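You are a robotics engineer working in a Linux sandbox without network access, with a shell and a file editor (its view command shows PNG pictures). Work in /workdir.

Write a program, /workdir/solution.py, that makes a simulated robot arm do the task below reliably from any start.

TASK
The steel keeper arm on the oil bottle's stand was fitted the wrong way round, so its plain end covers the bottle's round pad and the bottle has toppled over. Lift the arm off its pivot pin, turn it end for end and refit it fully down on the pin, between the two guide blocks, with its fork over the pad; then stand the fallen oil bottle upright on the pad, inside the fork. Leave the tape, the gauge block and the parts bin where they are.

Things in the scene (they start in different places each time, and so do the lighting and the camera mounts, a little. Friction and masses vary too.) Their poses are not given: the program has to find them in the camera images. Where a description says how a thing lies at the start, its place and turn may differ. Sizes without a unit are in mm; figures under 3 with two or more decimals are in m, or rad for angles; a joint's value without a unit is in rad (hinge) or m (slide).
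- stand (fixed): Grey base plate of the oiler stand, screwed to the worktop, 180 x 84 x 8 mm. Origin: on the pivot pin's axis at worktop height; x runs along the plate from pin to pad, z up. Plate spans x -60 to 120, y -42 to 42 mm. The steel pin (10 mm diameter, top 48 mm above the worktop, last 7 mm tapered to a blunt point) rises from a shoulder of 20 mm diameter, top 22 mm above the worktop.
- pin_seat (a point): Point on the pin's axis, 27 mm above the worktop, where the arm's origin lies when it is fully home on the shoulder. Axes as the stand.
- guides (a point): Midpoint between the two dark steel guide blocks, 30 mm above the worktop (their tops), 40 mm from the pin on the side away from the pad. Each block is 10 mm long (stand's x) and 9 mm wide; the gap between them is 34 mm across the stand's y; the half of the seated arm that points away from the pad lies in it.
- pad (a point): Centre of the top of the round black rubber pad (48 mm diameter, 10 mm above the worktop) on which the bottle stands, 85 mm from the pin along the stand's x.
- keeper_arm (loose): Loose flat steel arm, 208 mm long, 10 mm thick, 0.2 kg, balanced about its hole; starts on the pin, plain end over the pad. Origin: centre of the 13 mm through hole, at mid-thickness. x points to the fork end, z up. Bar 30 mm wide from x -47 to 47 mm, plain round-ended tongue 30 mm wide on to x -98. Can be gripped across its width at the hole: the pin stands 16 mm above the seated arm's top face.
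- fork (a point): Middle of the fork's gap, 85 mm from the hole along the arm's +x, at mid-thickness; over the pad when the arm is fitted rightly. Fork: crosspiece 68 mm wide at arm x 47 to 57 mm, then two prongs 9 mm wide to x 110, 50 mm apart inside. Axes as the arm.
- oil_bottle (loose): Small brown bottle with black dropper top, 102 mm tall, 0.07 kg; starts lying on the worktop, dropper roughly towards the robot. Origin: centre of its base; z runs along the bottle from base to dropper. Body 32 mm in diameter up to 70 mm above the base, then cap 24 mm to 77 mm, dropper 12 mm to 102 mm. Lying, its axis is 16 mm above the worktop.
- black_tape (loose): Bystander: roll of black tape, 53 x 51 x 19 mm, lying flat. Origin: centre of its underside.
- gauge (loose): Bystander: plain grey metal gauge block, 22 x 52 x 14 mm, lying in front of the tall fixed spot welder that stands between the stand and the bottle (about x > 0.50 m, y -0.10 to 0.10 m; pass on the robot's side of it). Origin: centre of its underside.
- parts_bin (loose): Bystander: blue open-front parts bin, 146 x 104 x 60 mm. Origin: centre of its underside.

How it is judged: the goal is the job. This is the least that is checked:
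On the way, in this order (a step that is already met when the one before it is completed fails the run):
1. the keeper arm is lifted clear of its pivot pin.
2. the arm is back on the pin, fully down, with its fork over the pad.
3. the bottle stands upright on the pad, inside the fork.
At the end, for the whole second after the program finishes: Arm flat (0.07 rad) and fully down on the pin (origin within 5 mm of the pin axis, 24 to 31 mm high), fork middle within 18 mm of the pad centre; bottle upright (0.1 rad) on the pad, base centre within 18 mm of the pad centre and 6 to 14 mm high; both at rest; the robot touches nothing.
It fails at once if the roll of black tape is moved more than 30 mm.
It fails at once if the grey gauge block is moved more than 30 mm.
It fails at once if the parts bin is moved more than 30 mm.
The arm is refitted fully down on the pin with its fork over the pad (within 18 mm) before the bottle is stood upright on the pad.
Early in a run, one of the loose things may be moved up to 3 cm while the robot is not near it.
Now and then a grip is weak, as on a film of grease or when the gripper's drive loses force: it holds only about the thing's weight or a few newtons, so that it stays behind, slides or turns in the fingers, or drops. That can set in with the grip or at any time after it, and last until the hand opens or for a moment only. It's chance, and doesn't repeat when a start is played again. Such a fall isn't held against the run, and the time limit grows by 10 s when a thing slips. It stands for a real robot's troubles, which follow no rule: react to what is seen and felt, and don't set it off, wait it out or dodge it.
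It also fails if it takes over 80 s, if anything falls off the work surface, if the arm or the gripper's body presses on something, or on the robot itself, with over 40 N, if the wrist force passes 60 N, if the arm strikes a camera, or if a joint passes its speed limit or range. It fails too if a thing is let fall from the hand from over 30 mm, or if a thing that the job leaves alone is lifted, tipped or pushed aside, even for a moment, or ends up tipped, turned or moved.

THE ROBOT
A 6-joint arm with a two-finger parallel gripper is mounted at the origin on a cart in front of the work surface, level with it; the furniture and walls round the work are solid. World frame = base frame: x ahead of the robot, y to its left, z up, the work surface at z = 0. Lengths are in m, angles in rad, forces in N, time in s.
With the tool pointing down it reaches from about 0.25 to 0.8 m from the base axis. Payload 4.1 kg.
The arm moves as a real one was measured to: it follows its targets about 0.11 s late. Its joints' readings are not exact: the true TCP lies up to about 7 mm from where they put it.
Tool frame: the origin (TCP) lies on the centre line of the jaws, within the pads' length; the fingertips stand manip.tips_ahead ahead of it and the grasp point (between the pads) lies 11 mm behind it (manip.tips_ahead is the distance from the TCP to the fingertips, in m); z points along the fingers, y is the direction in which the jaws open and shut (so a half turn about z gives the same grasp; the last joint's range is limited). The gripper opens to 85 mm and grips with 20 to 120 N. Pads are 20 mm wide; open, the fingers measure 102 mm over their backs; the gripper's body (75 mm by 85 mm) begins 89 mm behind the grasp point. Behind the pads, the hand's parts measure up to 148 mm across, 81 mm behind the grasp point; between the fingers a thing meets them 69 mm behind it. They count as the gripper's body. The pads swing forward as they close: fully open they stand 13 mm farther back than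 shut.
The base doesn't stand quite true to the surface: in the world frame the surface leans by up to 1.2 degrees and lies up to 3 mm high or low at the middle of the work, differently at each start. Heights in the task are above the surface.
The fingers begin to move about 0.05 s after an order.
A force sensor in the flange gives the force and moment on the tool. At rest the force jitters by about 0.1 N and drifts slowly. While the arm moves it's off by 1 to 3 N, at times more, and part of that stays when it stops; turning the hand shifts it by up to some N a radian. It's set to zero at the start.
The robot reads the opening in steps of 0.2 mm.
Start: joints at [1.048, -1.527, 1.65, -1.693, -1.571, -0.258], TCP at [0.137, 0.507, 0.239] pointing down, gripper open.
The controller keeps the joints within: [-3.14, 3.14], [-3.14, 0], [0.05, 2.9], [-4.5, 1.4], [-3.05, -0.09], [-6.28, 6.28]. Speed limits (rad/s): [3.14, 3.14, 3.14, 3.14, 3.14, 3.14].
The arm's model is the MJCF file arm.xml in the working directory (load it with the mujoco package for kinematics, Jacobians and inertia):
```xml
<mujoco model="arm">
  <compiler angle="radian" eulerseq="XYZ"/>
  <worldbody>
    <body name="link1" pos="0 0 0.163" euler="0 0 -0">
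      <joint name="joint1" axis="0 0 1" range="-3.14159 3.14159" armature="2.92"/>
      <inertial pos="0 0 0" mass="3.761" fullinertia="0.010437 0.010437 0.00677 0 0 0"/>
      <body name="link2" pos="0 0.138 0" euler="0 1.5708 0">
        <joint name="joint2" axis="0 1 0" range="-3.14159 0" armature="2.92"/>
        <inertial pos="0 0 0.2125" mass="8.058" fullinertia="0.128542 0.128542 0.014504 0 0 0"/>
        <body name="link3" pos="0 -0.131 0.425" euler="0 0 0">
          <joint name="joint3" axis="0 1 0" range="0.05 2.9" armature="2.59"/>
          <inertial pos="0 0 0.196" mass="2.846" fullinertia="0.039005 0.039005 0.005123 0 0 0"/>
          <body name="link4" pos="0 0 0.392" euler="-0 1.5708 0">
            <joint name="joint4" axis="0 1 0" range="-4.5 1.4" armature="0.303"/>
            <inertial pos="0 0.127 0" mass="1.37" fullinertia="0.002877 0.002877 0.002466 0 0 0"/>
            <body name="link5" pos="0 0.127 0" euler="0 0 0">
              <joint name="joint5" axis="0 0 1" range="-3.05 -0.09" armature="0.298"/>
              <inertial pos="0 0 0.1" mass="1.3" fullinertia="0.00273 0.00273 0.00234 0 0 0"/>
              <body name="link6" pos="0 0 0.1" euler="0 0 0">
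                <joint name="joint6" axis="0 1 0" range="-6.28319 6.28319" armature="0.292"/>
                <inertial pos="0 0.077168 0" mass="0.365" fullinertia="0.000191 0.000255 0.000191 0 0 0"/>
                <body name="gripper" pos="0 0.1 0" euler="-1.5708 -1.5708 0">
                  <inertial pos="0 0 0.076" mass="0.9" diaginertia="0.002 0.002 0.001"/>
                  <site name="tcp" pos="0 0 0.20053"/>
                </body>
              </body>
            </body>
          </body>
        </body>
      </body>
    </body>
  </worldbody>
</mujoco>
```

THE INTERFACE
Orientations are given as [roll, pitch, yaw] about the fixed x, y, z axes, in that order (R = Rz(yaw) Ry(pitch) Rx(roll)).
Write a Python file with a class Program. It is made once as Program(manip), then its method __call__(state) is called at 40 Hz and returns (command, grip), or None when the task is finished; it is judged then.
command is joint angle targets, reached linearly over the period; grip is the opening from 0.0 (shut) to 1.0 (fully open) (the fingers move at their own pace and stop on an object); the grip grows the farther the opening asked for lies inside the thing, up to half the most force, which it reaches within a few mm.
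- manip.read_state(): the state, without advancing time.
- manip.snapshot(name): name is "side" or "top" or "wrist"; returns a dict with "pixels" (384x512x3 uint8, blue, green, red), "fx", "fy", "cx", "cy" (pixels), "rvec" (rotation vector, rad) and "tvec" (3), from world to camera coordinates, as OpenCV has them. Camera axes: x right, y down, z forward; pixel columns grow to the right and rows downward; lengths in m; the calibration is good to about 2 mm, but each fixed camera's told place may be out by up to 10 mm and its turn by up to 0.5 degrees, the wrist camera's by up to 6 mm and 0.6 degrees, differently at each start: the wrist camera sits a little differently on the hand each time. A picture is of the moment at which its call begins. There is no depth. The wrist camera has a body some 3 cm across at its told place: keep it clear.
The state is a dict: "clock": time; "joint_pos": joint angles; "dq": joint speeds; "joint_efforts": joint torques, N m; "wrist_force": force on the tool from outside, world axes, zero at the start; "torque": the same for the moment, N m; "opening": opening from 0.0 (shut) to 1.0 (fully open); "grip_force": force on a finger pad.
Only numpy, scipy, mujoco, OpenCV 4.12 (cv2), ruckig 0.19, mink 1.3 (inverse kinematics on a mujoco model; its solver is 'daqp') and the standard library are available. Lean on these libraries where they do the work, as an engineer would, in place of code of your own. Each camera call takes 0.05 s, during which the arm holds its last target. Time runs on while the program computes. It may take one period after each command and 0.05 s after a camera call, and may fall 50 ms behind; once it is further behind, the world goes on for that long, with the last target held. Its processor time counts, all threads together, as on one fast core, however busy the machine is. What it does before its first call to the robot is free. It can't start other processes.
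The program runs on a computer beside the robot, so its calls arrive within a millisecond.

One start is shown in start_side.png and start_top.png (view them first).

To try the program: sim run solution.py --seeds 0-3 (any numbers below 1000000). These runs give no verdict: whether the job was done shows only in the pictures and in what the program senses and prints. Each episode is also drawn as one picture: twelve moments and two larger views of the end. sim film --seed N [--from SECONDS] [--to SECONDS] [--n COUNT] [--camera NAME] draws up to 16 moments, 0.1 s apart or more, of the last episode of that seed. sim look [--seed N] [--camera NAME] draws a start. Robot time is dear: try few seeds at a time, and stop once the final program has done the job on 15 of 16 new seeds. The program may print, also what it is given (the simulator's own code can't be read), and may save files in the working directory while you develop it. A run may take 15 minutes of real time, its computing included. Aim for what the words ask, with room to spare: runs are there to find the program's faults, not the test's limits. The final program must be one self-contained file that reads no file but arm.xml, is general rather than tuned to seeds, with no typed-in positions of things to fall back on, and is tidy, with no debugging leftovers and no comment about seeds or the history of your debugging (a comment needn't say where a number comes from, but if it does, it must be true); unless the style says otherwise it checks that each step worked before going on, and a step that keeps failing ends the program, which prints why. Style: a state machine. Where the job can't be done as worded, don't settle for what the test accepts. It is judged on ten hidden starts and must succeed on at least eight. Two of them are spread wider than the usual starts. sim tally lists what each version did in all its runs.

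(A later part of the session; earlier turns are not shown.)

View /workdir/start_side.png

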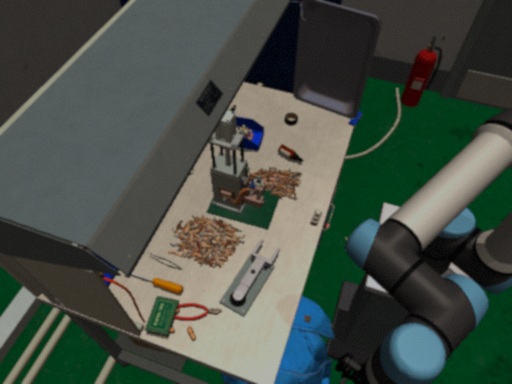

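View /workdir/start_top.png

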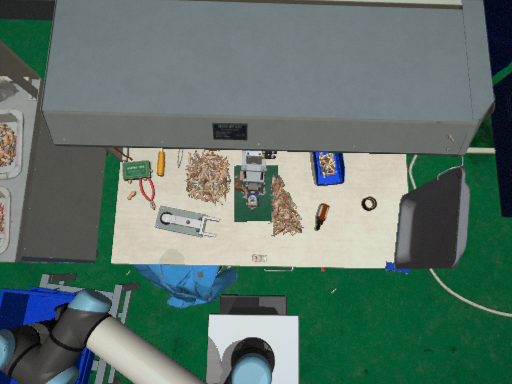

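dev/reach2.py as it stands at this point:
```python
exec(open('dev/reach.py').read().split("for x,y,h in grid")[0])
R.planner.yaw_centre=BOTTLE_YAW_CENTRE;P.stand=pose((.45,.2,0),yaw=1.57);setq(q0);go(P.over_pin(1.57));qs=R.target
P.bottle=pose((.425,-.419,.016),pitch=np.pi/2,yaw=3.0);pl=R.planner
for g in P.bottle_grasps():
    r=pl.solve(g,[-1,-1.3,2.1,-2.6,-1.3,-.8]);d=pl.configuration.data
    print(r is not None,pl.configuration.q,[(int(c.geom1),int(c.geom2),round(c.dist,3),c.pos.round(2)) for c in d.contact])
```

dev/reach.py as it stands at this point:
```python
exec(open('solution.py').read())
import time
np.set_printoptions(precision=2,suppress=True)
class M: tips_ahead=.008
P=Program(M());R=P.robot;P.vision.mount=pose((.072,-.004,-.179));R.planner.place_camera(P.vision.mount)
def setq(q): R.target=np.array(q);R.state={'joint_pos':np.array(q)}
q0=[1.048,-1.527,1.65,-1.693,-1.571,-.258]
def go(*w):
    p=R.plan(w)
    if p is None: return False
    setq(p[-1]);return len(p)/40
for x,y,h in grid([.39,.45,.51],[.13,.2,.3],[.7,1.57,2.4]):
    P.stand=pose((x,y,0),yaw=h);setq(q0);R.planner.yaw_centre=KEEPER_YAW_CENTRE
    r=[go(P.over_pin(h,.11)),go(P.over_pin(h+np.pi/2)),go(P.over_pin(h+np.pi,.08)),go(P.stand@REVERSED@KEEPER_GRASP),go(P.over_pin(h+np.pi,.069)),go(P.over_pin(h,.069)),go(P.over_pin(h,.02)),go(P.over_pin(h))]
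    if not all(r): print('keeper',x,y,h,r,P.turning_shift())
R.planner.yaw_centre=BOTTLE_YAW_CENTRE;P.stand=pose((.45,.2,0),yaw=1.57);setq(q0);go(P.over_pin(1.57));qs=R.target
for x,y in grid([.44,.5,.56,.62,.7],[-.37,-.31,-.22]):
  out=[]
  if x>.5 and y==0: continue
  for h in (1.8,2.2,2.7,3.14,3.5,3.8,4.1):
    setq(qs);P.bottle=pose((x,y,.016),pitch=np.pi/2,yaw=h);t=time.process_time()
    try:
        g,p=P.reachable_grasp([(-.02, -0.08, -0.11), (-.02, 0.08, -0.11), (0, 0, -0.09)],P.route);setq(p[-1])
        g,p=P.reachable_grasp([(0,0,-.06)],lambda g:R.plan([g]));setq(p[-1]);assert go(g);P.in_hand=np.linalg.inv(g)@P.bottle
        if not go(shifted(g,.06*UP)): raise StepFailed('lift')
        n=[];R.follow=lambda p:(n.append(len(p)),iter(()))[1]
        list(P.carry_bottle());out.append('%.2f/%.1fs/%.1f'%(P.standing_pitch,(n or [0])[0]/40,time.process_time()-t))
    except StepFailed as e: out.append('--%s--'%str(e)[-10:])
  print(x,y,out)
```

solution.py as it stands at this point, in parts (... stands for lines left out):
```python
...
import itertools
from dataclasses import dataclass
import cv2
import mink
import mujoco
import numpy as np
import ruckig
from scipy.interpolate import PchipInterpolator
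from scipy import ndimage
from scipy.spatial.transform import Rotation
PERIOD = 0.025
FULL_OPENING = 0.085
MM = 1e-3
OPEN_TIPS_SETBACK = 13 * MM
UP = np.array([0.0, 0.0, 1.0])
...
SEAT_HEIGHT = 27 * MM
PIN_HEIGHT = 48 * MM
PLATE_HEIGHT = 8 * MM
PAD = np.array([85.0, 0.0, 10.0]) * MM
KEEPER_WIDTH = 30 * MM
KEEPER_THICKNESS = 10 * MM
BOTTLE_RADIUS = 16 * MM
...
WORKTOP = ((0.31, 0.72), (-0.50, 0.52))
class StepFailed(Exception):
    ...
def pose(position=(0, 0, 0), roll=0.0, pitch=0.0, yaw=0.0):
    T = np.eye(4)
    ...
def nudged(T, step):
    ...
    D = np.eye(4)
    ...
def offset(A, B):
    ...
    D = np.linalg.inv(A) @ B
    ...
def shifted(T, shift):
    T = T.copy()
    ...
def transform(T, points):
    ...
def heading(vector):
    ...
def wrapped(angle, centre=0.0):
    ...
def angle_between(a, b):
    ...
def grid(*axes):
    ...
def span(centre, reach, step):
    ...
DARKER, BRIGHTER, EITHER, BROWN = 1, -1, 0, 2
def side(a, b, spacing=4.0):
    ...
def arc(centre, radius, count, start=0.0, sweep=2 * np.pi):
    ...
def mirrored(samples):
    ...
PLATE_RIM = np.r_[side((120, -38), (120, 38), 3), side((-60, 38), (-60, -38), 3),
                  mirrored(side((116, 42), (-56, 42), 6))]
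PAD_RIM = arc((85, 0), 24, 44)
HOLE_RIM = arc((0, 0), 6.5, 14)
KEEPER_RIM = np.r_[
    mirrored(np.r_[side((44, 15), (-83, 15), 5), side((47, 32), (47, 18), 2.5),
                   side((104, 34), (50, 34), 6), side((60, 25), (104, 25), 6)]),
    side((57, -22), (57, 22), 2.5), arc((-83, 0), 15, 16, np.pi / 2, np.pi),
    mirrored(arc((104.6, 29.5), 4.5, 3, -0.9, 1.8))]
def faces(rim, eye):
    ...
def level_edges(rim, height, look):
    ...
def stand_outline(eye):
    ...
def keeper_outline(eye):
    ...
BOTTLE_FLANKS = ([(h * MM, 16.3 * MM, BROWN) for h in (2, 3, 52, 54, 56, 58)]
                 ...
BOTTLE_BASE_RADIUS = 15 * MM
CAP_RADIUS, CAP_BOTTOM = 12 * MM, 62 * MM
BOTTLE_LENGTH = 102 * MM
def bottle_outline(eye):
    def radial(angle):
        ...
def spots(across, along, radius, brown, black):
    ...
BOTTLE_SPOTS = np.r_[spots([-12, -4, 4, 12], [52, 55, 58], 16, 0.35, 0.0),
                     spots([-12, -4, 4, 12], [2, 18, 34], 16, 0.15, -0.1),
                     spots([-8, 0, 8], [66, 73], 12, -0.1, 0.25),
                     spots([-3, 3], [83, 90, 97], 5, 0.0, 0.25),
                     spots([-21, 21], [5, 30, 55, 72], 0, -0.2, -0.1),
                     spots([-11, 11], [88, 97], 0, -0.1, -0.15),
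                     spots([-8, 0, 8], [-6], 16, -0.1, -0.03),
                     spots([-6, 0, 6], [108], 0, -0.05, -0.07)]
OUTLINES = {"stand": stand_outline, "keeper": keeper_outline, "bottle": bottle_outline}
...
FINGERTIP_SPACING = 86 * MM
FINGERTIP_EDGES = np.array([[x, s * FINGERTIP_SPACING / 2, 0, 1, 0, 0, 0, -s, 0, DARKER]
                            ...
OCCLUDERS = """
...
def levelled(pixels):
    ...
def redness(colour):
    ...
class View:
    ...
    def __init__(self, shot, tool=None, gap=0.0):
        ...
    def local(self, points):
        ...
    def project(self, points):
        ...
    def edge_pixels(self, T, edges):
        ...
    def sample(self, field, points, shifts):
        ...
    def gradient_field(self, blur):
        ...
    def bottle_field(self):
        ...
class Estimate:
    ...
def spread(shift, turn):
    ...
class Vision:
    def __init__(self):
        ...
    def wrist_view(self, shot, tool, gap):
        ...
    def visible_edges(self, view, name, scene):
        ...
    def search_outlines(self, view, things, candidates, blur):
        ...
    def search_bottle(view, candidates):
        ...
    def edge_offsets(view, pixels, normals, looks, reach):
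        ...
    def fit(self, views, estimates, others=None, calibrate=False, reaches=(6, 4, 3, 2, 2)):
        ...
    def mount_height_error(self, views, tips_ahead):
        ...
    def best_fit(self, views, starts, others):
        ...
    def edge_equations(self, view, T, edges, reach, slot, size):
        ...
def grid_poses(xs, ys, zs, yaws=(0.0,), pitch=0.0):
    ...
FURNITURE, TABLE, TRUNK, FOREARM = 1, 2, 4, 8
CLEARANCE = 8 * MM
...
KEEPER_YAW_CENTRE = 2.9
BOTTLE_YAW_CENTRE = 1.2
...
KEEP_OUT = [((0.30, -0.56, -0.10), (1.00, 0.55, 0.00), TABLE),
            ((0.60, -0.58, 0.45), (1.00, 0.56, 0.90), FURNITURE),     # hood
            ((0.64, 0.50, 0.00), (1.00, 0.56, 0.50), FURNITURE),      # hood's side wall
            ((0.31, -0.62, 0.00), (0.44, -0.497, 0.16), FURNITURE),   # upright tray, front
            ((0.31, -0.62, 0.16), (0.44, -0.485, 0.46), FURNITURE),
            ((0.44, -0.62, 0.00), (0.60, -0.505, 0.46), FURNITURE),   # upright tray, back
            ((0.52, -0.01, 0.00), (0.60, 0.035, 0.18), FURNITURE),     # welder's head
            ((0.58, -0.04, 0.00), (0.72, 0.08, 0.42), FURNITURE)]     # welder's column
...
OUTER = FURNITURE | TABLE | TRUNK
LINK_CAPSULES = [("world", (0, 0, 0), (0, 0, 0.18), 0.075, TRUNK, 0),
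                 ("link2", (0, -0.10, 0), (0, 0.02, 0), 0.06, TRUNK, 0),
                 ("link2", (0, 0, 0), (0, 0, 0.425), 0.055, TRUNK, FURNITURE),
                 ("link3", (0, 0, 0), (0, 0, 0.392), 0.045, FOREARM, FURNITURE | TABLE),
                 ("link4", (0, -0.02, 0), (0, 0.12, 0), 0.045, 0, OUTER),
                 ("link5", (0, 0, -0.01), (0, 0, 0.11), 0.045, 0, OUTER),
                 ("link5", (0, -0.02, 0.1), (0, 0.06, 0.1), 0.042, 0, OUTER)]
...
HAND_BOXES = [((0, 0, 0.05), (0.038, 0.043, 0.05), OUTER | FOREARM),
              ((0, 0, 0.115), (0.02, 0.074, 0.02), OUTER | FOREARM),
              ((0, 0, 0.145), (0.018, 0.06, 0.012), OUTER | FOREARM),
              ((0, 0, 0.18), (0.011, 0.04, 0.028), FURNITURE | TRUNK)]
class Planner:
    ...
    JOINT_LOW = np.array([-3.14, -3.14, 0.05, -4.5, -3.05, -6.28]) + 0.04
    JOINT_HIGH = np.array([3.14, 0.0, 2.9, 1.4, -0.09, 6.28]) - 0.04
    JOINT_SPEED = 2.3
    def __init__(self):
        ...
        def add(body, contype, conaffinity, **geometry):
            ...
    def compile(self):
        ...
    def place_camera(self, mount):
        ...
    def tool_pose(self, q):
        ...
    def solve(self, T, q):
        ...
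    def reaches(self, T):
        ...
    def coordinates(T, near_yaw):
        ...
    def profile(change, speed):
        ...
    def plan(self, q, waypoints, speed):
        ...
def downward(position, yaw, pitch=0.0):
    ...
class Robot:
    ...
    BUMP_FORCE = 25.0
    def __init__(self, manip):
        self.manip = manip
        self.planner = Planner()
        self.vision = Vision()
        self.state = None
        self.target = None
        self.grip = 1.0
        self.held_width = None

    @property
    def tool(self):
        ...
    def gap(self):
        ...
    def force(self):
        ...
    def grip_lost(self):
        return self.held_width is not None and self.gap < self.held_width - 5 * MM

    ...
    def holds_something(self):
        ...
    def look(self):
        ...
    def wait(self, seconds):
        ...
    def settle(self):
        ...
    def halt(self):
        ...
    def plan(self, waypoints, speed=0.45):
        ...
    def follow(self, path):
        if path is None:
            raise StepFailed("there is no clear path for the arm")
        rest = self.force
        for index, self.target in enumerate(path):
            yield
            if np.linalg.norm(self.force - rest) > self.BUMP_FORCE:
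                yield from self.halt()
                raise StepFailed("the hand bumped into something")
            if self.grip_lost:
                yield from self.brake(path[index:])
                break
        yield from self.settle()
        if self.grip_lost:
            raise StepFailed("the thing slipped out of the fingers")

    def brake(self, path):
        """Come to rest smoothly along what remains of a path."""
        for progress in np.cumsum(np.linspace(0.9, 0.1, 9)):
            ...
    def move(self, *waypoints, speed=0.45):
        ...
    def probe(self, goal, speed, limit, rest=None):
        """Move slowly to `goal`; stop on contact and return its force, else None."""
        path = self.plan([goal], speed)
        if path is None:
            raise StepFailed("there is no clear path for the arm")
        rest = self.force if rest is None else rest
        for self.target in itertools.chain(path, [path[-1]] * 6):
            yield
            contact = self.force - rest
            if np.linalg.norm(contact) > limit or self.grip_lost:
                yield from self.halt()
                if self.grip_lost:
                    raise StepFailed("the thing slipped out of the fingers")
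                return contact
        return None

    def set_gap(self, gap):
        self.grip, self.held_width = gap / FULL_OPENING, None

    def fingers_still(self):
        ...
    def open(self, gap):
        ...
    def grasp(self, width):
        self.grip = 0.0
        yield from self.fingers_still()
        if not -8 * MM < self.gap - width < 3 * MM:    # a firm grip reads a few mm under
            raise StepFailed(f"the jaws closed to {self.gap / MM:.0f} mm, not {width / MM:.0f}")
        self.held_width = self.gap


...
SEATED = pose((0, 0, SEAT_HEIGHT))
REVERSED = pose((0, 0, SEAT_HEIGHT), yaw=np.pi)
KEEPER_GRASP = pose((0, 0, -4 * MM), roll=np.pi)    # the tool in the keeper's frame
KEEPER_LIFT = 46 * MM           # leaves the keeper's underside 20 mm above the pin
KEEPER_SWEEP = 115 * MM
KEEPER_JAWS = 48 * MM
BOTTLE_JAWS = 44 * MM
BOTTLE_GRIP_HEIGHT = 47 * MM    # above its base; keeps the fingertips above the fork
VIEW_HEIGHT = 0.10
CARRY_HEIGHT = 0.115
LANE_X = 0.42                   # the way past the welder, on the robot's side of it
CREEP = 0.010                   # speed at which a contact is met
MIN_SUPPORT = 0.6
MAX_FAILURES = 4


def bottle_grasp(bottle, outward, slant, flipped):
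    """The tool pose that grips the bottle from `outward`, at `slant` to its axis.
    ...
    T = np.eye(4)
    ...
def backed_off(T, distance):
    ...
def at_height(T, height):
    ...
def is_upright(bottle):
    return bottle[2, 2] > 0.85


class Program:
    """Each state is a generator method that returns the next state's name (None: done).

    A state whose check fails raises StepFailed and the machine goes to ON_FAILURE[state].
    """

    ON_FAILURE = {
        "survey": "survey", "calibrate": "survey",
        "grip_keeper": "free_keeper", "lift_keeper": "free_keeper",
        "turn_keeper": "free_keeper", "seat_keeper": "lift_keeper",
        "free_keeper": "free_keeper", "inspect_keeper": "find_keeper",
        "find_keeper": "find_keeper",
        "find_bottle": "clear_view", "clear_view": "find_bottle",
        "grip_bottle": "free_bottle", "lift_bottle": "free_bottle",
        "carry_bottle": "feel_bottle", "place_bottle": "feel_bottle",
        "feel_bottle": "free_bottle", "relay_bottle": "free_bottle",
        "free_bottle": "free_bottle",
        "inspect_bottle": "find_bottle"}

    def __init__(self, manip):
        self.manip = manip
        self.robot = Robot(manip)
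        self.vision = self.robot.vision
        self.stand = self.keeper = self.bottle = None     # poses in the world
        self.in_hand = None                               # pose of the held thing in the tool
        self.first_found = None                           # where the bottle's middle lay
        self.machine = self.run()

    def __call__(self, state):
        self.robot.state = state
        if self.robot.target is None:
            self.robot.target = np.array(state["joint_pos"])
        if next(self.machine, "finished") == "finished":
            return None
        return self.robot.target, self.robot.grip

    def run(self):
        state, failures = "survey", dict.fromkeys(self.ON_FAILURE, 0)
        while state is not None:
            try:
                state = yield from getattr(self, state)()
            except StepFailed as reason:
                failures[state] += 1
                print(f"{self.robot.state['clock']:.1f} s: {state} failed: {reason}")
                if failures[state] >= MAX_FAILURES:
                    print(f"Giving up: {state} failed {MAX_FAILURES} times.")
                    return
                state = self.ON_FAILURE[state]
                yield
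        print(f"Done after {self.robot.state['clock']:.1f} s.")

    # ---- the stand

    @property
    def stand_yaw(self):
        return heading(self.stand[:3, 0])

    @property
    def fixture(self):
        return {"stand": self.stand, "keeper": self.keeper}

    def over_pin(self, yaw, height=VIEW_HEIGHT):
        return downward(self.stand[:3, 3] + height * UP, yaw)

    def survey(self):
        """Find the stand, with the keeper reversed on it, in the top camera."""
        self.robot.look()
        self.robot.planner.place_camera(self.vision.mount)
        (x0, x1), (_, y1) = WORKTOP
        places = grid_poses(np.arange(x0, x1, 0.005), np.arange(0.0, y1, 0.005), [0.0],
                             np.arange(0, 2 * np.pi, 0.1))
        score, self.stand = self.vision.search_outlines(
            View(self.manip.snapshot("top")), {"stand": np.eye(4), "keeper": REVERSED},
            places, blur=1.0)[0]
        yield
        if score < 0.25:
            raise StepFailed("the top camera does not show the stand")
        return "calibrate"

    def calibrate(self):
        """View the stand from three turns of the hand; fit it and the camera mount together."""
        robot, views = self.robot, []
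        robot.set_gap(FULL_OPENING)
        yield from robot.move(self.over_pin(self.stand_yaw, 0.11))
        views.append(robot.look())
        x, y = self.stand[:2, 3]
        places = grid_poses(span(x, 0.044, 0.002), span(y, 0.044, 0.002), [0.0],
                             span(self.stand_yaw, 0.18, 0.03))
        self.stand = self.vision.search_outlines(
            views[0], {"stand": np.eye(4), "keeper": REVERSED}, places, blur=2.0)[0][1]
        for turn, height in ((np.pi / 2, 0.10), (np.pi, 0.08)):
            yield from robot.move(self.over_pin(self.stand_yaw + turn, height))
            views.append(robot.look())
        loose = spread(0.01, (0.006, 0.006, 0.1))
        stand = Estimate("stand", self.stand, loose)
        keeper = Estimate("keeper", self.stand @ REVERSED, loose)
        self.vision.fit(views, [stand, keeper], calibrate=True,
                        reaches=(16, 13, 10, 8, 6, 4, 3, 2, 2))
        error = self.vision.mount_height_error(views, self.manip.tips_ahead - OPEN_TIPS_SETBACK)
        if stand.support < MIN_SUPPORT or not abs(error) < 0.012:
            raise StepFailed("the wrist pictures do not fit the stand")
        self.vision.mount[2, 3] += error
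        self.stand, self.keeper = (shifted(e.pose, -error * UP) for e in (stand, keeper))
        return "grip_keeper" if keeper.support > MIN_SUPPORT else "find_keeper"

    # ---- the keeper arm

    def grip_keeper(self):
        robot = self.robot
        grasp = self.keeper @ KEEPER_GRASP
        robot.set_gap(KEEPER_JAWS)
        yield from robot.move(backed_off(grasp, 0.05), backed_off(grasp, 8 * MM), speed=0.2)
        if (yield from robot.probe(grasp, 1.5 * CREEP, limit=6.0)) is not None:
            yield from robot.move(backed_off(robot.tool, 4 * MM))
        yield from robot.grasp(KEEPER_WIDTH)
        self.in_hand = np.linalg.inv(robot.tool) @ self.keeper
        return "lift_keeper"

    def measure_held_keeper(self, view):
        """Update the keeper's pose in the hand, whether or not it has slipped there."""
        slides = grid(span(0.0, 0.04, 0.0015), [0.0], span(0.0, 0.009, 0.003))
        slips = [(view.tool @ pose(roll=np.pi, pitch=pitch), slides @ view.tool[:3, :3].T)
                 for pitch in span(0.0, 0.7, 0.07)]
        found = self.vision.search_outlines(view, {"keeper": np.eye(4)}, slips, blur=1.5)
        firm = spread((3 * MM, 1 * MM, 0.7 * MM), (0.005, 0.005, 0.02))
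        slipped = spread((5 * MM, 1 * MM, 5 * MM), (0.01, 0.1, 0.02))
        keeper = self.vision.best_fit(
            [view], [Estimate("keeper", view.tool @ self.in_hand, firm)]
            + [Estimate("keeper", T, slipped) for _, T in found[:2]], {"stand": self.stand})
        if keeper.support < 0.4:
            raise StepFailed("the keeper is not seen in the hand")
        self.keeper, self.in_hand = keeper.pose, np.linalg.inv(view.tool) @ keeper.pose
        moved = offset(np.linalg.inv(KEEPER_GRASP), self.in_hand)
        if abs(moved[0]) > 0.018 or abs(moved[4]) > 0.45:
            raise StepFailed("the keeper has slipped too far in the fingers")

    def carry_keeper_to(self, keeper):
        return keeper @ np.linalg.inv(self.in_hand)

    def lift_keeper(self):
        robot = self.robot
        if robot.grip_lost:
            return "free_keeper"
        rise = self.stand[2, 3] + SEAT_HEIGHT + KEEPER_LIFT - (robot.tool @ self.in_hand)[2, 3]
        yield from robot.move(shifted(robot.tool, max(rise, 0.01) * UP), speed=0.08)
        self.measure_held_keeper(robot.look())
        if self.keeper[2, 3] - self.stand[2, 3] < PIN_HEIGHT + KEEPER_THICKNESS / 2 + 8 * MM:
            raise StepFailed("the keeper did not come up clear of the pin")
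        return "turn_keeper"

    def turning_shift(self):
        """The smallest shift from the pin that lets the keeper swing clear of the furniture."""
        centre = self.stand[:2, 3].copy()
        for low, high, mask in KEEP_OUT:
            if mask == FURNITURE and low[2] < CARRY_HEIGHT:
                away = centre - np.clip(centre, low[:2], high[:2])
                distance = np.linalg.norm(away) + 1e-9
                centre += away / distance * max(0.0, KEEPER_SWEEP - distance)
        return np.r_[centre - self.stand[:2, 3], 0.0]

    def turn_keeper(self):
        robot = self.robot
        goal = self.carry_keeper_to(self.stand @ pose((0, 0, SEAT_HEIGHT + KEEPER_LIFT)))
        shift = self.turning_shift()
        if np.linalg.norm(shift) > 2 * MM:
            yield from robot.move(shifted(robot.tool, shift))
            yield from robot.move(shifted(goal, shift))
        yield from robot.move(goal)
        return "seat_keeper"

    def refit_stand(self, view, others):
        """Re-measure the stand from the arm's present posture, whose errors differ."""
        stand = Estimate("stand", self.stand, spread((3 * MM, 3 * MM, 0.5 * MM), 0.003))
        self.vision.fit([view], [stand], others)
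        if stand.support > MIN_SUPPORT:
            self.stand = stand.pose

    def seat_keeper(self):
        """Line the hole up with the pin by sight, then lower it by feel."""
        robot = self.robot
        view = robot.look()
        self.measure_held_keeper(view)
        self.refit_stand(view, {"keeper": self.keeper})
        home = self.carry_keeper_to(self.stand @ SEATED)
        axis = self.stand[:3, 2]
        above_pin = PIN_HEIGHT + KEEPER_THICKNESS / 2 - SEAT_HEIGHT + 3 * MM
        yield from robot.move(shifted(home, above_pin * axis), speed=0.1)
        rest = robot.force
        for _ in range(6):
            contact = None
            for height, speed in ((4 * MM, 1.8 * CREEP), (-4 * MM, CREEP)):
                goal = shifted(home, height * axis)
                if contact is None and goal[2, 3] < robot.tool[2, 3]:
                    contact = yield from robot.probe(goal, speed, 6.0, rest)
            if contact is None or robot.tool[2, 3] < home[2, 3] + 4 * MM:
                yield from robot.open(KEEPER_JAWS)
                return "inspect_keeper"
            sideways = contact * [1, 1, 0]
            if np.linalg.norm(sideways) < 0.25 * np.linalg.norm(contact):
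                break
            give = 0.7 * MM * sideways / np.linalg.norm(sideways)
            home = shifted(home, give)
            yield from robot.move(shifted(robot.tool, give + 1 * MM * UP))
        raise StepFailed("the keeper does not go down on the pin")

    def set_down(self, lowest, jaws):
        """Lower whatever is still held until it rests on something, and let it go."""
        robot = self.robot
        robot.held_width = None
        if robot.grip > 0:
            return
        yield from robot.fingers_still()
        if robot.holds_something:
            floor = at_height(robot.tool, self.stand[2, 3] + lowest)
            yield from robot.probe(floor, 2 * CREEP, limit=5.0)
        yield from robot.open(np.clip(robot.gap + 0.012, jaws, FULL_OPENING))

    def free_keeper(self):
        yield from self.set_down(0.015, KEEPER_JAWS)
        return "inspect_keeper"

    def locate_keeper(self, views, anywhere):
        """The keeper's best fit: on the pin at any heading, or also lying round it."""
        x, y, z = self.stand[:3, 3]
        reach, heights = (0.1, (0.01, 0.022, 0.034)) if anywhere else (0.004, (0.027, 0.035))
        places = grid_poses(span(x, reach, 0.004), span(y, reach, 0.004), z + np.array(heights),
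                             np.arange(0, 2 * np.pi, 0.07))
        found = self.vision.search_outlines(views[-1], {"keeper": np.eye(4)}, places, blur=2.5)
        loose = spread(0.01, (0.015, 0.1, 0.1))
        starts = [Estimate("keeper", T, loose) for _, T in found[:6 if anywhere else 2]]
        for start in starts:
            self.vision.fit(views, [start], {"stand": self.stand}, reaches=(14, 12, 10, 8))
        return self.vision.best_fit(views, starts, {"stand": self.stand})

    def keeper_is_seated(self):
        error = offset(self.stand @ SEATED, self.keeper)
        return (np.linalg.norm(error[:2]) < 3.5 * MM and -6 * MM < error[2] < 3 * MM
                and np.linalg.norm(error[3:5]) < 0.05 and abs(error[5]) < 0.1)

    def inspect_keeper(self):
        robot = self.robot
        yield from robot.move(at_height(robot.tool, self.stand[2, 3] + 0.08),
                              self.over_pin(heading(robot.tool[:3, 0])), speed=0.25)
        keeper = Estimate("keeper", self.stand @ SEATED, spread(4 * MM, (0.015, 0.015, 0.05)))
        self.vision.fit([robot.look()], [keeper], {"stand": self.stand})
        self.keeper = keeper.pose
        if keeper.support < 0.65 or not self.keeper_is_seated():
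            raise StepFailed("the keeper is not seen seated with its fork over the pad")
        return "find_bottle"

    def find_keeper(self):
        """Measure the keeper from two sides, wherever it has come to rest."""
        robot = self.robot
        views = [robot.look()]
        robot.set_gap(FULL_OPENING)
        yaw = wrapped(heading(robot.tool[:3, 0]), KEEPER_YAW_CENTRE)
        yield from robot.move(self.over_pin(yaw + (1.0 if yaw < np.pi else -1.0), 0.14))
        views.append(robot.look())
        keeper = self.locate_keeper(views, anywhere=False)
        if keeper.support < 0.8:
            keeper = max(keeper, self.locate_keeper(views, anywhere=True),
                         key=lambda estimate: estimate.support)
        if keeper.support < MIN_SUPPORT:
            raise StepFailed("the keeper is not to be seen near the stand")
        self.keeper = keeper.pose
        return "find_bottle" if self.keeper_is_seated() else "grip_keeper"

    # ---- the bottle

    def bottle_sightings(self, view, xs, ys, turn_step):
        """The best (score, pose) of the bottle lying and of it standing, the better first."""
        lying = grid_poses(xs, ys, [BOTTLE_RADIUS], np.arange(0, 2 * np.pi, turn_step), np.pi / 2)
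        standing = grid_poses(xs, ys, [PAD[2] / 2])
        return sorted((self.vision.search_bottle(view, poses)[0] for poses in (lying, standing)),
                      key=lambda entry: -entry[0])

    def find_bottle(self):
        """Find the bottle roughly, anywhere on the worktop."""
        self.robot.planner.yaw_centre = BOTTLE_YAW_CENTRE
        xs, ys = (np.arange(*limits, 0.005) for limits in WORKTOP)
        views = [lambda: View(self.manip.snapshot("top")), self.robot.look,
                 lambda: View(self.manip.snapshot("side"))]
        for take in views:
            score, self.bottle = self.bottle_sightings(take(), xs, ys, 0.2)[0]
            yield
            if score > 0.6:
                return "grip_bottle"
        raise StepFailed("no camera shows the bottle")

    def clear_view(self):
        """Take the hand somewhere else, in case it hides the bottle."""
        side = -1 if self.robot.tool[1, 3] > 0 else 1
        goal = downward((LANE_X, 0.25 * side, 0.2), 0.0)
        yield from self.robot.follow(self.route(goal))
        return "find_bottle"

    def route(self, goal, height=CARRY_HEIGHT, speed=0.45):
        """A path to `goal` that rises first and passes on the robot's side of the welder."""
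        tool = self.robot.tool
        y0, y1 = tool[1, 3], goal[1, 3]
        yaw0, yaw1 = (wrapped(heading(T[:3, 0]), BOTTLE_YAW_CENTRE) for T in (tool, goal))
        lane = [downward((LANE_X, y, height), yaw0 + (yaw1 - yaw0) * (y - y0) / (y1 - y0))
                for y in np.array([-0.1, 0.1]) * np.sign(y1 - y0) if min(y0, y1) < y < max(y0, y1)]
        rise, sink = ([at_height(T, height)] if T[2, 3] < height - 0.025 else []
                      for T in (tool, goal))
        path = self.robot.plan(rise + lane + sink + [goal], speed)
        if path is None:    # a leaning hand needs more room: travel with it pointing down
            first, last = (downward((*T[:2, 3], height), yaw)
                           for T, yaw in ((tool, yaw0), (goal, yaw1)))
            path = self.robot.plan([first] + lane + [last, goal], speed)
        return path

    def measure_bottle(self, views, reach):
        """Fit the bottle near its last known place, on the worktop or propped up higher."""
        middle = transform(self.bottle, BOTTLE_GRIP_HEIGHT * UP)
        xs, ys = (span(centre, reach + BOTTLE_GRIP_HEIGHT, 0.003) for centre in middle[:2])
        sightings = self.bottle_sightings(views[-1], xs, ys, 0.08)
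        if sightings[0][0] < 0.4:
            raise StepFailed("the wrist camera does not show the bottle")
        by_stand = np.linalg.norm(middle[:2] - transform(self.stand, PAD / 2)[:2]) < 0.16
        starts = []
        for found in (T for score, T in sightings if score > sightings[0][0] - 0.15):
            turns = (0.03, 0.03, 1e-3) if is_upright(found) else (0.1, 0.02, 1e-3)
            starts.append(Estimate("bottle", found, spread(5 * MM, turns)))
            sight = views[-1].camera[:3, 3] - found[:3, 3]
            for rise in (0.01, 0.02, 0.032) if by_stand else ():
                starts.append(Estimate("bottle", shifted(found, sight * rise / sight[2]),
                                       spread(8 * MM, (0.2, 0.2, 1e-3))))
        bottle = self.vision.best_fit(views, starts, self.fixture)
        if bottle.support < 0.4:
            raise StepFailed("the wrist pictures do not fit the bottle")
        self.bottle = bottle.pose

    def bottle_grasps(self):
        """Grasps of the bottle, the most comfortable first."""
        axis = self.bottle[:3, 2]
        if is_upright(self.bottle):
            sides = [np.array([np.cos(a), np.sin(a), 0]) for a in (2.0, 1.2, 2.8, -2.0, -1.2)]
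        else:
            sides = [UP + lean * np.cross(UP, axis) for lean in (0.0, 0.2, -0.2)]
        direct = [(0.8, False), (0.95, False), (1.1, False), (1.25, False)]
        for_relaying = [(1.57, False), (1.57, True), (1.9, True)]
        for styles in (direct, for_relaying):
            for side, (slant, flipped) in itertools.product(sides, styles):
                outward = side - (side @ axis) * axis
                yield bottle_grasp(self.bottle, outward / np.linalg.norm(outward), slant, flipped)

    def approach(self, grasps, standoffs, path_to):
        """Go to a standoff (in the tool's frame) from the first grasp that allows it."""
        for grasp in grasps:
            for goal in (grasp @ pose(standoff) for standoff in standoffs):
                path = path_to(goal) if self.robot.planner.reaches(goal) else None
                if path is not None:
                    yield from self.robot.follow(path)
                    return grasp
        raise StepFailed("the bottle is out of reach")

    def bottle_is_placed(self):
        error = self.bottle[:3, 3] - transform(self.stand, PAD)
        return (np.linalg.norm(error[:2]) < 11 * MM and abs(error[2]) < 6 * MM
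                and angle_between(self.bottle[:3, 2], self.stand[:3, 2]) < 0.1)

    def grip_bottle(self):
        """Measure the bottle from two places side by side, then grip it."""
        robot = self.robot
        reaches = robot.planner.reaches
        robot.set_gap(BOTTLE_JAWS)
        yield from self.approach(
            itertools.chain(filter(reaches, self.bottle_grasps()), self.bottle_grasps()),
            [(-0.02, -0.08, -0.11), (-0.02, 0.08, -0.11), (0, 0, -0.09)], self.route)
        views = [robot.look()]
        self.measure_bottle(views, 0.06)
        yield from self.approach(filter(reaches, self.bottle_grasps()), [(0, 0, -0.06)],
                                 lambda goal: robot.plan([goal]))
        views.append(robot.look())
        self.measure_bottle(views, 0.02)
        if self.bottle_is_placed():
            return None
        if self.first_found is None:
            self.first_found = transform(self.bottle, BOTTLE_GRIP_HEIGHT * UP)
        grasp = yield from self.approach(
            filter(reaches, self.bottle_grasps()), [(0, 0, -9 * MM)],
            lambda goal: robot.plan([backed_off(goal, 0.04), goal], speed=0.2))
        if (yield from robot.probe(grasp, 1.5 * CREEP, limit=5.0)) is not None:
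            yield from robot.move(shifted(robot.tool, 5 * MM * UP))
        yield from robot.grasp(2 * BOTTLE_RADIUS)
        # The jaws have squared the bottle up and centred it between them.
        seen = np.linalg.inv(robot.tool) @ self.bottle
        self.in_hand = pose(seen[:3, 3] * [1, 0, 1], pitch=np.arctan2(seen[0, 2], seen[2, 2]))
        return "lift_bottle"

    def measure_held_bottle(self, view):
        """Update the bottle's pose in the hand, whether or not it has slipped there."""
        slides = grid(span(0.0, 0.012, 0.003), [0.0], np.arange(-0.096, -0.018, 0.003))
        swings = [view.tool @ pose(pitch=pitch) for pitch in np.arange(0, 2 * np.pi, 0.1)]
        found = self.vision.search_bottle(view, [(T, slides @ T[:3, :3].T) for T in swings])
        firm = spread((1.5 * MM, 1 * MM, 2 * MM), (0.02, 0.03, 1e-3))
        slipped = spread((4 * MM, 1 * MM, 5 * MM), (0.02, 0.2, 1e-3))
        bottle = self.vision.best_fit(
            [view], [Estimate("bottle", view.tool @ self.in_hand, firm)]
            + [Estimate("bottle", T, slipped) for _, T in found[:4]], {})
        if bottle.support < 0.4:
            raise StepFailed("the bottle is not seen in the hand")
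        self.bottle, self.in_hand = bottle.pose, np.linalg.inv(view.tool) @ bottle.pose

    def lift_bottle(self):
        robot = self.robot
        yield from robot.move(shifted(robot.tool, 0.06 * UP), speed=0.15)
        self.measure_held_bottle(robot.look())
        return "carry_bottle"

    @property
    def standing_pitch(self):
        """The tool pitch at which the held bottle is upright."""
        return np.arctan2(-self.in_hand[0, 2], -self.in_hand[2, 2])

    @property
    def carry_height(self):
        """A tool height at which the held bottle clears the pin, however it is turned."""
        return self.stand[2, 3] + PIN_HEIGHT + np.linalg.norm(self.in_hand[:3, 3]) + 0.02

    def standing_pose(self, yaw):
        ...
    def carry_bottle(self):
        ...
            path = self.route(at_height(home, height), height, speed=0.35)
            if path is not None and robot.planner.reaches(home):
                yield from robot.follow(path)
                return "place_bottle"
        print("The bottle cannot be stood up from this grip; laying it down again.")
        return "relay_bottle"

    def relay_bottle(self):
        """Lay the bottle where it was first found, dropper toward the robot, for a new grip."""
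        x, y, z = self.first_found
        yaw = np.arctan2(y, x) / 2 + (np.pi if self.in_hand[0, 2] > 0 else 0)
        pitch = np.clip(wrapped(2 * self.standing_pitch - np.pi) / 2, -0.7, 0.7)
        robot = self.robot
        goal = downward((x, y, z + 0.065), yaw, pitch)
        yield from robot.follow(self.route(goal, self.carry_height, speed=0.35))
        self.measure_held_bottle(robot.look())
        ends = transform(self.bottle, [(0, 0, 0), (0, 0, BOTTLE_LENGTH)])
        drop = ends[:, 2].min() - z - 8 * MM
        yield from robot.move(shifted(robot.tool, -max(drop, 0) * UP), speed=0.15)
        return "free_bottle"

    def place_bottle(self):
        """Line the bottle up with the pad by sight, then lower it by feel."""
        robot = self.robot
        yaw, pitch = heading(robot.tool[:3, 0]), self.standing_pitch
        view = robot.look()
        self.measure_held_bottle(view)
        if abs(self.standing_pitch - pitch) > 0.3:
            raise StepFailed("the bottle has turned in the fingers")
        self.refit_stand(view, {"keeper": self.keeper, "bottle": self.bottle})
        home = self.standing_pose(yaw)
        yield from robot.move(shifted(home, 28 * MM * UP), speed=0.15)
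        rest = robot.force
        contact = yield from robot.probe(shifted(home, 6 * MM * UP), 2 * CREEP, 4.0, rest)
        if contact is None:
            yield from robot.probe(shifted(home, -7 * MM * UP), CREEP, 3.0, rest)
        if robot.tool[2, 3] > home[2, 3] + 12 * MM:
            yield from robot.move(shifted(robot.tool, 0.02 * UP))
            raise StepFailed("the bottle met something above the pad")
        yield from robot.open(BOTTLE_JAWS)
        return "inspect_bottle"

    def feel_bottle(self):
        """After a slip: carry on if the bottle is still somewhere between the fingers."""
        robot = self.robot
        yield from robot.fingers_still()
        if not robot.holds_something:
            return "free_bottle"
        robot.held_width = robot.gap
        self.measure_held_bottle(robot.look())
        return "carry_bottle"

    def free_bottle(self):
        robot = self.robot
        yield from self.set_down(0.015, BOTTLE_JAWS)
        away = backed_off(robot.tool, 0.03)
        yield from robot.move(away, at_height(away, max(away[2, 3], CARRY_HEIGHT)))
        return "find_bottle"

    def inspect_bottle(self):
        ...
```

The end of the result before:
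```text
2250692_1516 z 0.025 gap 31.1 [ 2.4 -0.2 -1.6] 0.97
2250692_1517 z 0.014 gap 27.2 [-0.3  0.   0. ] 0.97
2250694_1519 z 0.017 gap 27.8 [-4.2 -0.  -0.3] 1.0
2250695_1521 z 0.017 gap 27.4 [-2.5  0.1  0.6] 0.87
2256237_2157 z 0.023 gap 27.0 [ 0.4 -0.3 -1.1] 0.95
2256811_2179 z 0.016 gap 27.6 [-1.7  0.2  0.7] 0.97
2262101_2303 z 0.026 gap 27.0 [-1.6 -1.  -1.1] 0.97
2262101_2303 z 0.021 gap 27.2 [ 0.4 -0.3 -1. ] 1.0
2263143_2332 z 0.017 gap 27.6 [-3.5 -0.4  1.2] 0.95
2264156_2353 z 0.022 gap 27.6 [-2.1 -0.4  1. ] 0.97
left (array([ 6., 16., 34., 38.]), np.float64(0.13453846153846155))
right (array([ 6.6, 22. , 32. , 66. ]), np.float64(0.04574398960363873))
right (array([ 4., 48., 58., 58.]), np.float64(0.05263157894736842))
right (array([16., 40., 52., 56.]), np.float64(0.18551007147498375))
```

```bash
cd /workdir; python - <<'E'
s=open('solution.py').read()
def rep(a,b):
    global s
    assert s.count(a)==1,(a,s.count(a)); s=s.replace(a,b)
rep('''        self.held_width = None

    @property
    def tool''','''        self.least_gap = self.least_force = 0.0     # below these the grip has given way

    @property
    def tool''')
rep('''        return self.held_width is not None and self.gap < self.held_width - 5 * MM
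''','''        return self.gap < self.least_gap or self.state["grip_force"] < self.least_force
''')
rep('''        self.grip, self.held_width = gap / FULL_OPENING, None
''','''        self.grip = gap / FULL_OPENING
        self.watch_grip(False)

    def watch_grip(self, gap=True, force=False):
        """From now on, stop any move if the jaws close further or their force sags."""
        self.least_gap = self.gap - 5 * MM if gap else -np.inf
        self.least_force = 0.5 * self.state["grip_force"] if force else -np.inf
''')
rep("self.least_gap = self.least_force = 0.0     #","self.least_gap = self.least_force = -np.inf     #")
rep("        self.held_width = self.gap\n","        self.watch_grip()\n")
rep("        robot.held_width = None\n","        robot.watch_grip(False)\n")
rep("        robot.held_width = robot.gap\n","        robot.watch_grip()\n")
s=s.replace('"the thing slipped out of the fingers"','"the grip gave way"')
rep('''            if self.grip_lost:
                yield from self.brake(path[index:])
                break
        yield from self.settle()
        if self.grip_lost:
            raise StepFailed("the grip gave way")
''','''            if self.grip_lost:
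                yield from self.brake(path[index:])
                yield from self.settle()
                raise StepFailed("the grip gave way")
        yield from self.settle()
        if self.grip_lost:
            raise StepFailed("the grip gave way")
''')
rep('''            if np.linalg.norm(contact) > limit or self.grip_lost:
                yield from self.halt()
                if self.grip_lost:
                    raise StepFailed("the grip gave way")
                return contact
''','''            if self.grip_lost:
                yield from self.halt()
                raise StepFailed("the grip gave way")
            if np.linalg.norm(contact) > limit:
                yield from self.halt()
                return contact
''')
rep('''        views = [lambda: View(self.manip.snapshot("top")), self.robot.look,
                 lambda: View(self.manip.snapshot("side"))]
        for take in views:
            score, self.bottle = self.bottle_sightings(take(), xs, ys, 0.2)[0]
            yield
            if score > 0.6:
                return "grip_bottle"
        raise StepFailed("no camera shows the bottle")
''','''        sightings = []
        for view in (View(self.manip.snapshot("top")), self.robot.look()):
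            sightings += self.bottle_sightings(view, xs, ys, 0.2)
            score, self.bottle = max(sightings, key=lambda entry: entry[0])
            yield
            if score > 0.72:
                break
        if score < 0.6:
            raise StepFailed("no camera shows the bottle")
        return "grip_bottle"
''')
a=s.index("    @property\n    def carry_height");b=s.index("    def relay_bottle")
s=s[:a]+'''    @property
    def level_pitch(self):
        """The tool pitch at which the held bottle lies level, or as nearly as it can."""
        return np.clip(wrapped(2 * self.standing_pitch - np.pi) / 2, -0.8, 0.8)

    def bottle_ends(self, tool):
        return transform(tool @ self.in_hand, [(0, 0, 0), (0, 0, BOTTLE_LENGTH)])

    def carrying_pose(self, x, y, yaw, pitch):
        """The tool over (x, y), just high enough for the held bottle to clear the pin."""
        T = downward((x, y, 0), yaw, pitch)
        lowest = self.bottle_ends(T)[:, 2].min() - BOTTLE_RADIUS * np.hypot(
            *(T @ self.in_hand)[:2, 2])
        return at_height(T, self.stand[2, 3] + PIN_HEIGHT + 0.018 - min(lowest, -0.013))

    def standing_pose(self, yaw):
        """The tool pose that stands the held bottle on the pad."""
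        T = downward((0, 0, 0), yaw, self.standing_pitch)
        return shifted(T, transform(self.stand, PAD) - transform(T, self.in_hand[:3, 3]))

    def carry_paths(self, yaw):
        """Paths to above the pad, the safest first.

        A bottle that falls tilted, or lies along the worktop's edge, can roll off it. So
        it travels level and square to the edge, and is raised well back from the edge.
        """
        x, y, _ = transform(self.stand, PAD)
        over_pad = self.carrying_pose(x, y, yaw, self.standing_pitch)
        start = self.robot.tool[1, 3]
        for pitch in self.level_pitch * np.array([1.0, 0.75, 0.5]) if start < y - 0.12 else ():
            level = downward((0, 0, 0), LANE_YAW, pitch)
            lane = WELDER_FRONT - self.bottle_ends(level)[:, 0].max()
            stops = [(lane, side) for side in (-0.1, 0.1) if side > start]
            stops.append((max(x, WELDER_FRONT), max(y - 0.08, 0.15)))
            yield self.robot.plan(
                [self.carrying_pose(*stop, LANE_YAW, pitch) for stop in stops]
                + [self.carrying_pose(max(x, WELDER_FRONT), y, yaw, self.standing_pitch), over_pad],
                speed=0.28)
        yield self.route(over_pad, max(over_pad[2, 3], CARRY_HEIGHT), speed=0.28)

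    def carry_bottle(self):
        """Bring the bottle upright over the pad, with the wrist out to the stand's left."""
        robot = self.robot
        for bearing in (1.9, 1.5, 2.3, 1.1, 2.7) if abs(self.standing_pitch) < 1.4 else ():
            yaw = bearing + (np.pi if self.standing_pitch < -0.2 else 0)
            paths = self.carry_paths(yaw) if robot.planner.reaches(self.standing_pose(yaw)) else ()
            path = next((path for path in paths if path is not None), None)
            if path is not None:
                robot.watch_grip(force=True)
                yield from robot.follow(path)
                robot.watch_grip()
                return "place_bottle"
        print("The bottle cannot be stood up from this grip; laying it down again.")
        return "relay_bottle"

'''+s[b:]
a=s.index("        x, y, z = self.first_found");b=s.index("    def place_bottle")
s=s[:a]+'''        robot = self.robot
        x, y, z = self.first_found
        yaw = np.arctan2(y, x) / 2 + (np.pi if self.in_hand[0, 2] > 0 else 0)
        goal = self.carrying_pose(x, y, yaw, self.level_pitch)
        yield from robot.follow(self.route(goal, max(goal[2, 3], CARRY_HEIGHT), speed=0.28))
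        self.measure_held_bottle(robot.look())
        drop = self.bottle_ends(robot.tool)[:, 2].min() - z - 8 * MM
        yield from robot.move(shifted(robot.tool, -max(drop, 0) * UP), speed=0.15)
        return "free_bottle"

'''+s[b:]
rep('''        away = backed_off(robot.tool, 0.03)
        yield from robot.move(away, at_height(away, max(away[2, 3], CARRY_HEIGHT)))
''','''        for away in (backed_off(robot.tool, 0.03), robot.tool):
            path = robot.plan([away, at_height(away, max(away[2, 3], CARRY_HEIGHT))])
            if path is not None:
                yield from robot.follow(path)
                break
''')
rep('''LANE_X = 0.42                   # the way past the welder, on the robot's side of it
''','''WELDER_FRONT = 0.50
LANE_X = 0.42                   # the hand's way past the welder, on the robot's side of it
LANE_YAW = -0.3                 # a bottle carried so would roll away from the worktop's edge
''')
rep('''        by_stand = np.linalg.norm(middle[:2] - transform(self.stand, PAD / 2)[:2]) < 0.16
''','''        dropped = self.first_found is not None
''')
rep("(0.01, 0.02, 0.032) if by_stand else ()","(0.01, 0.02, 0.032) if dropped else ()")
open('solution.py','w').write(s)
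s=open('dev/reach.py').read()
a=s.index("        g,p=P.reachable");b=s.index("    except Step")
s=s[:a]+'''        def fol(p):
            if p is None: raise StepFailed('nopath')
            n.append(len(p));setq(p[-1]);return iter(())
        n=[];R.follow=fol;re=R.planner.reaches;R.watch_grip=lambda *a,**k:0
        def run(g):
            try:
                while 1: next(g)
            except StopIteration as e: return e.value
        run(P.approach(itertools.chain(filter(re,P.bottle_grasps()),P.bottle_grasps()),[(-0.02, -0.08, -0.11), (-0.02, 0.08, -0.11), (0, 0, -0.09)],P.route))
        run(P.approach(filter(re,P.bottle_grasps()),[(0,0,-.06)],lambda g:R.plan([g])))
        g=run(P.approach(filter(re,P.bottle_grasps()),[(0,0,-.009)],lambda g:R.plan([backed_off(g,.04),g])));go(g);P.in_hand=np.linalg.inv(g)@P.bottle
        if not go(shifted(g,.06*UP)): raise StepFailed('lift')
        k=[i for i,p in enumerate(P.carry_paths(1.9)) if p is not None]
        r=run(P.carry_bottle())
        if r=='relay_bottle':
            P.first_found=np.array([.5,-.3,.016]) if y>-.15 else g[:3,3];R.look=lambda:0;P.measure_held_bottle=lambda v:0;run(P.relay_bottle());k='R'
        out.append('%.2f/%s/%.1fs/%.1f'%(P.standing_pitch,k[0],n[3]/40,time.process_time()-t))
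'''+s[b:]
s=s.replace("grid([.44,.5,.56,.62,.7],[-.37,-.31,-.22])","grid([.42,.5,.58,.66],[-.42,-.31,-.17,0,.12,.3])").replace("(1.8,2.2,2.7,3.14,3.5,3.8,4.1)","(0,1,2,2.6,3.14,3.7,4.2,5.2)").replace("x>.5 and y==0","x>.49 and abs(y)<.13")
open('dev/reach.py','w').write(s)
E
python dev/reach.py | grep -v laying
```

```text
keeper 0.51 0.13 2.4 [1.8, 1.325, False, False, False, 1.325, 0.6, 0.725] [-0.01  0.03  0.  ]
0.42 -0.42 ['--nopath--', '0.80/3/3.5s/0.2', '0.80/0/4.8s/0.2', '0.80/0/4.9s/0.2', '--lift--', '--t of reach--', '--t of reach--', '--t of reach--']
0.42 -0.31 ['0.80/3/4.0s/0.5', '0.95/0/8.0s/0.2', '0.80/0/4.4s/0.2', '0.95/0/4.5s/0.2', '0.80/0/4.6s/0.2', '0.80/0/5.1s/0.2', '1.25/0/4.8s/0.2', '1.57/R/2.5s/0.1']
0.42 -0.17 ['0.80/0/8.0s/0.4', '1.25/0/6.4s/0.2', '0.80/0/4.3s/0.1', '1.10/0/4.2s/0.1', '0.95/0/4.2s/0.1', '0.80/0/7.7s/0.1', '0.80/0/7.8s/0.1', '0.95/0/6.8s/0.2']
0.42 0.0 ['1.57/R/3.2s/0.1', '--nopath--', '0.80/0/3.5s/0.1', '0.95/0/3.4s/0.1', '1.25/0/3.4s/0.1', '0.95/0/6.0s/0.1', '0.80/1/7.1s/0.1', '0.80/0/7.1s/0.1']
0.42 0.12 ['1.25/3/2.8s/0.1', '0.80/3/2.7s/0.1', '0.80/0/3.5s/0.1', '0.80/0/2.9s/0.1', '1.10/0/3.0s/0.1', '1.10/0/3.9s/0.1', '0.80/1/6.0s/0.1', '1.25/0/4.4s/0.1']
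0.42 0.3 ['0.80/0/2.4s/0.2', '0.80/0/2.9s/0.1', '0.80/0/3.1s/0.1', '0.80/0/2.5s/0.1', '0.80/0/2.1s/0.1', '0.95/0/1.9s/0.1', '0.80/0/1.8s/0.0', '1.10/0/1.7s/0.0']
0.5 -0.42 ['--nopath--', '--nopath--', '0.80/0/4.8s/0.2', '0.80/0/4.8s/0.2', '--lift--', '--nopath--', '--nopath--', '--nopath--']
0.5 -0.31 ['--nopath--', '1.10/0/7.0s/0.2', '0.80/0/4.4s/0.1', '0.80/0/4.5s/0.1', '0.80/0/4.5s/0.1', '1.10/0/4.6s/0.1', '1.25/0/4.7s/0.2', '1.57/R/2.5s/0.1']
0.5 -0.17 ['0.80/0/7.5s/0.3', '1.57/R/3.4s/0.2', '0.80/0/4.3s/0.1', '0.80/0/4.1s/0.1', '0.80/0/4.1s/0.1', '0.80/0/6.1s/0.1', '0.80/0/6.7s/0.2', '1.10/0/5.7s/0.2']
0.5 0.3 ['--lift--', '1.25/0/3.0s/0.1', '0.80/0/2.9s/0.1', '0.80/0/2.4s/0.1', '0.80/0/2.1s/0.1', '0.80/0/2.1s/0.1', '0.80/0/1.8s/0.0', '1.25/0/2.0s/0.1']
0.58 -0.42 ['--nopath--', '--nopath--', '0.80/0/4.8s/0.2', '0.80/0/4.9s/0.2', '1.25/0/5.0s/0.2', '--t of reach--', '--nopath--', '--nopath--']
0.58 -0.31 ['--nopath--', '1.10/0/6.8s/0.3', '0.80/0/4.5s/0.2', '0.80/0/4.5s/0.2', '0.80/0/4.6s/0.1', '1.10/0/4.7s/0.1', '1.25/0/4.8s/0.2', '--nopath--']
0.58 -0.17 ['0.95/0/6.4s/0.3', '--nopath--', '1.25/0/4.4s/0.1', '0.80/0/4.2s/0.2', '0.80/0/4.2s/0.1', '0.80/0/4.9s/0.1', '0.80/0/5.8s/0.1', '1.10/0/5.4s/0.2']
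0.58 0.3 ['--nopath--', '--nopath--', '0.80/0/2.8s/0.1', '0.80/0/2.4s/0.1', '0.80/0/2.1s/0.1', '0.80/0/2.1s/0.1', '0.80/0/1.8s/0.0', '--nopath--']
0.66 -0.42 ['--nopath--', '--t of reach--', '0.80/0/5.0s/0.2', '0.80/0/5.0s/0.2', '0.80/0/5.1s/0.2', '--nopath--', '--nopath--', '--nopath--']
0.66 -0.31 ['--nopath--', '1.10/0/6.6s/0.3', '1.10/0/4.7s/0.2', '0.80/0/4.7s/0.2', '0.80/0/4.7s/0.2', '1.10/0/4.8s/0.2', '--nopath--', '--nopath--']
0.66 -0.17 ['--nopath--', '--nopath--', '--nopath--', '0.80/0/4.4s/0.2', '0.80/0/4.4s/0.1', '0.80/0/4.5s/0.1', '0.95/0/4.6s/0.2', '1.10/0/5.1s/0.2']
Traceback (most recent call last):
  File "/workdir/dev/reach.py", line 39, in <module>
    out.append('%.2f/%s/%.1fs/%.1f'%(P.standing_pitch,k[0],n[3]/40,time.process_time()-t))
                                                      ~^^^
IndexError: list index out of range
```

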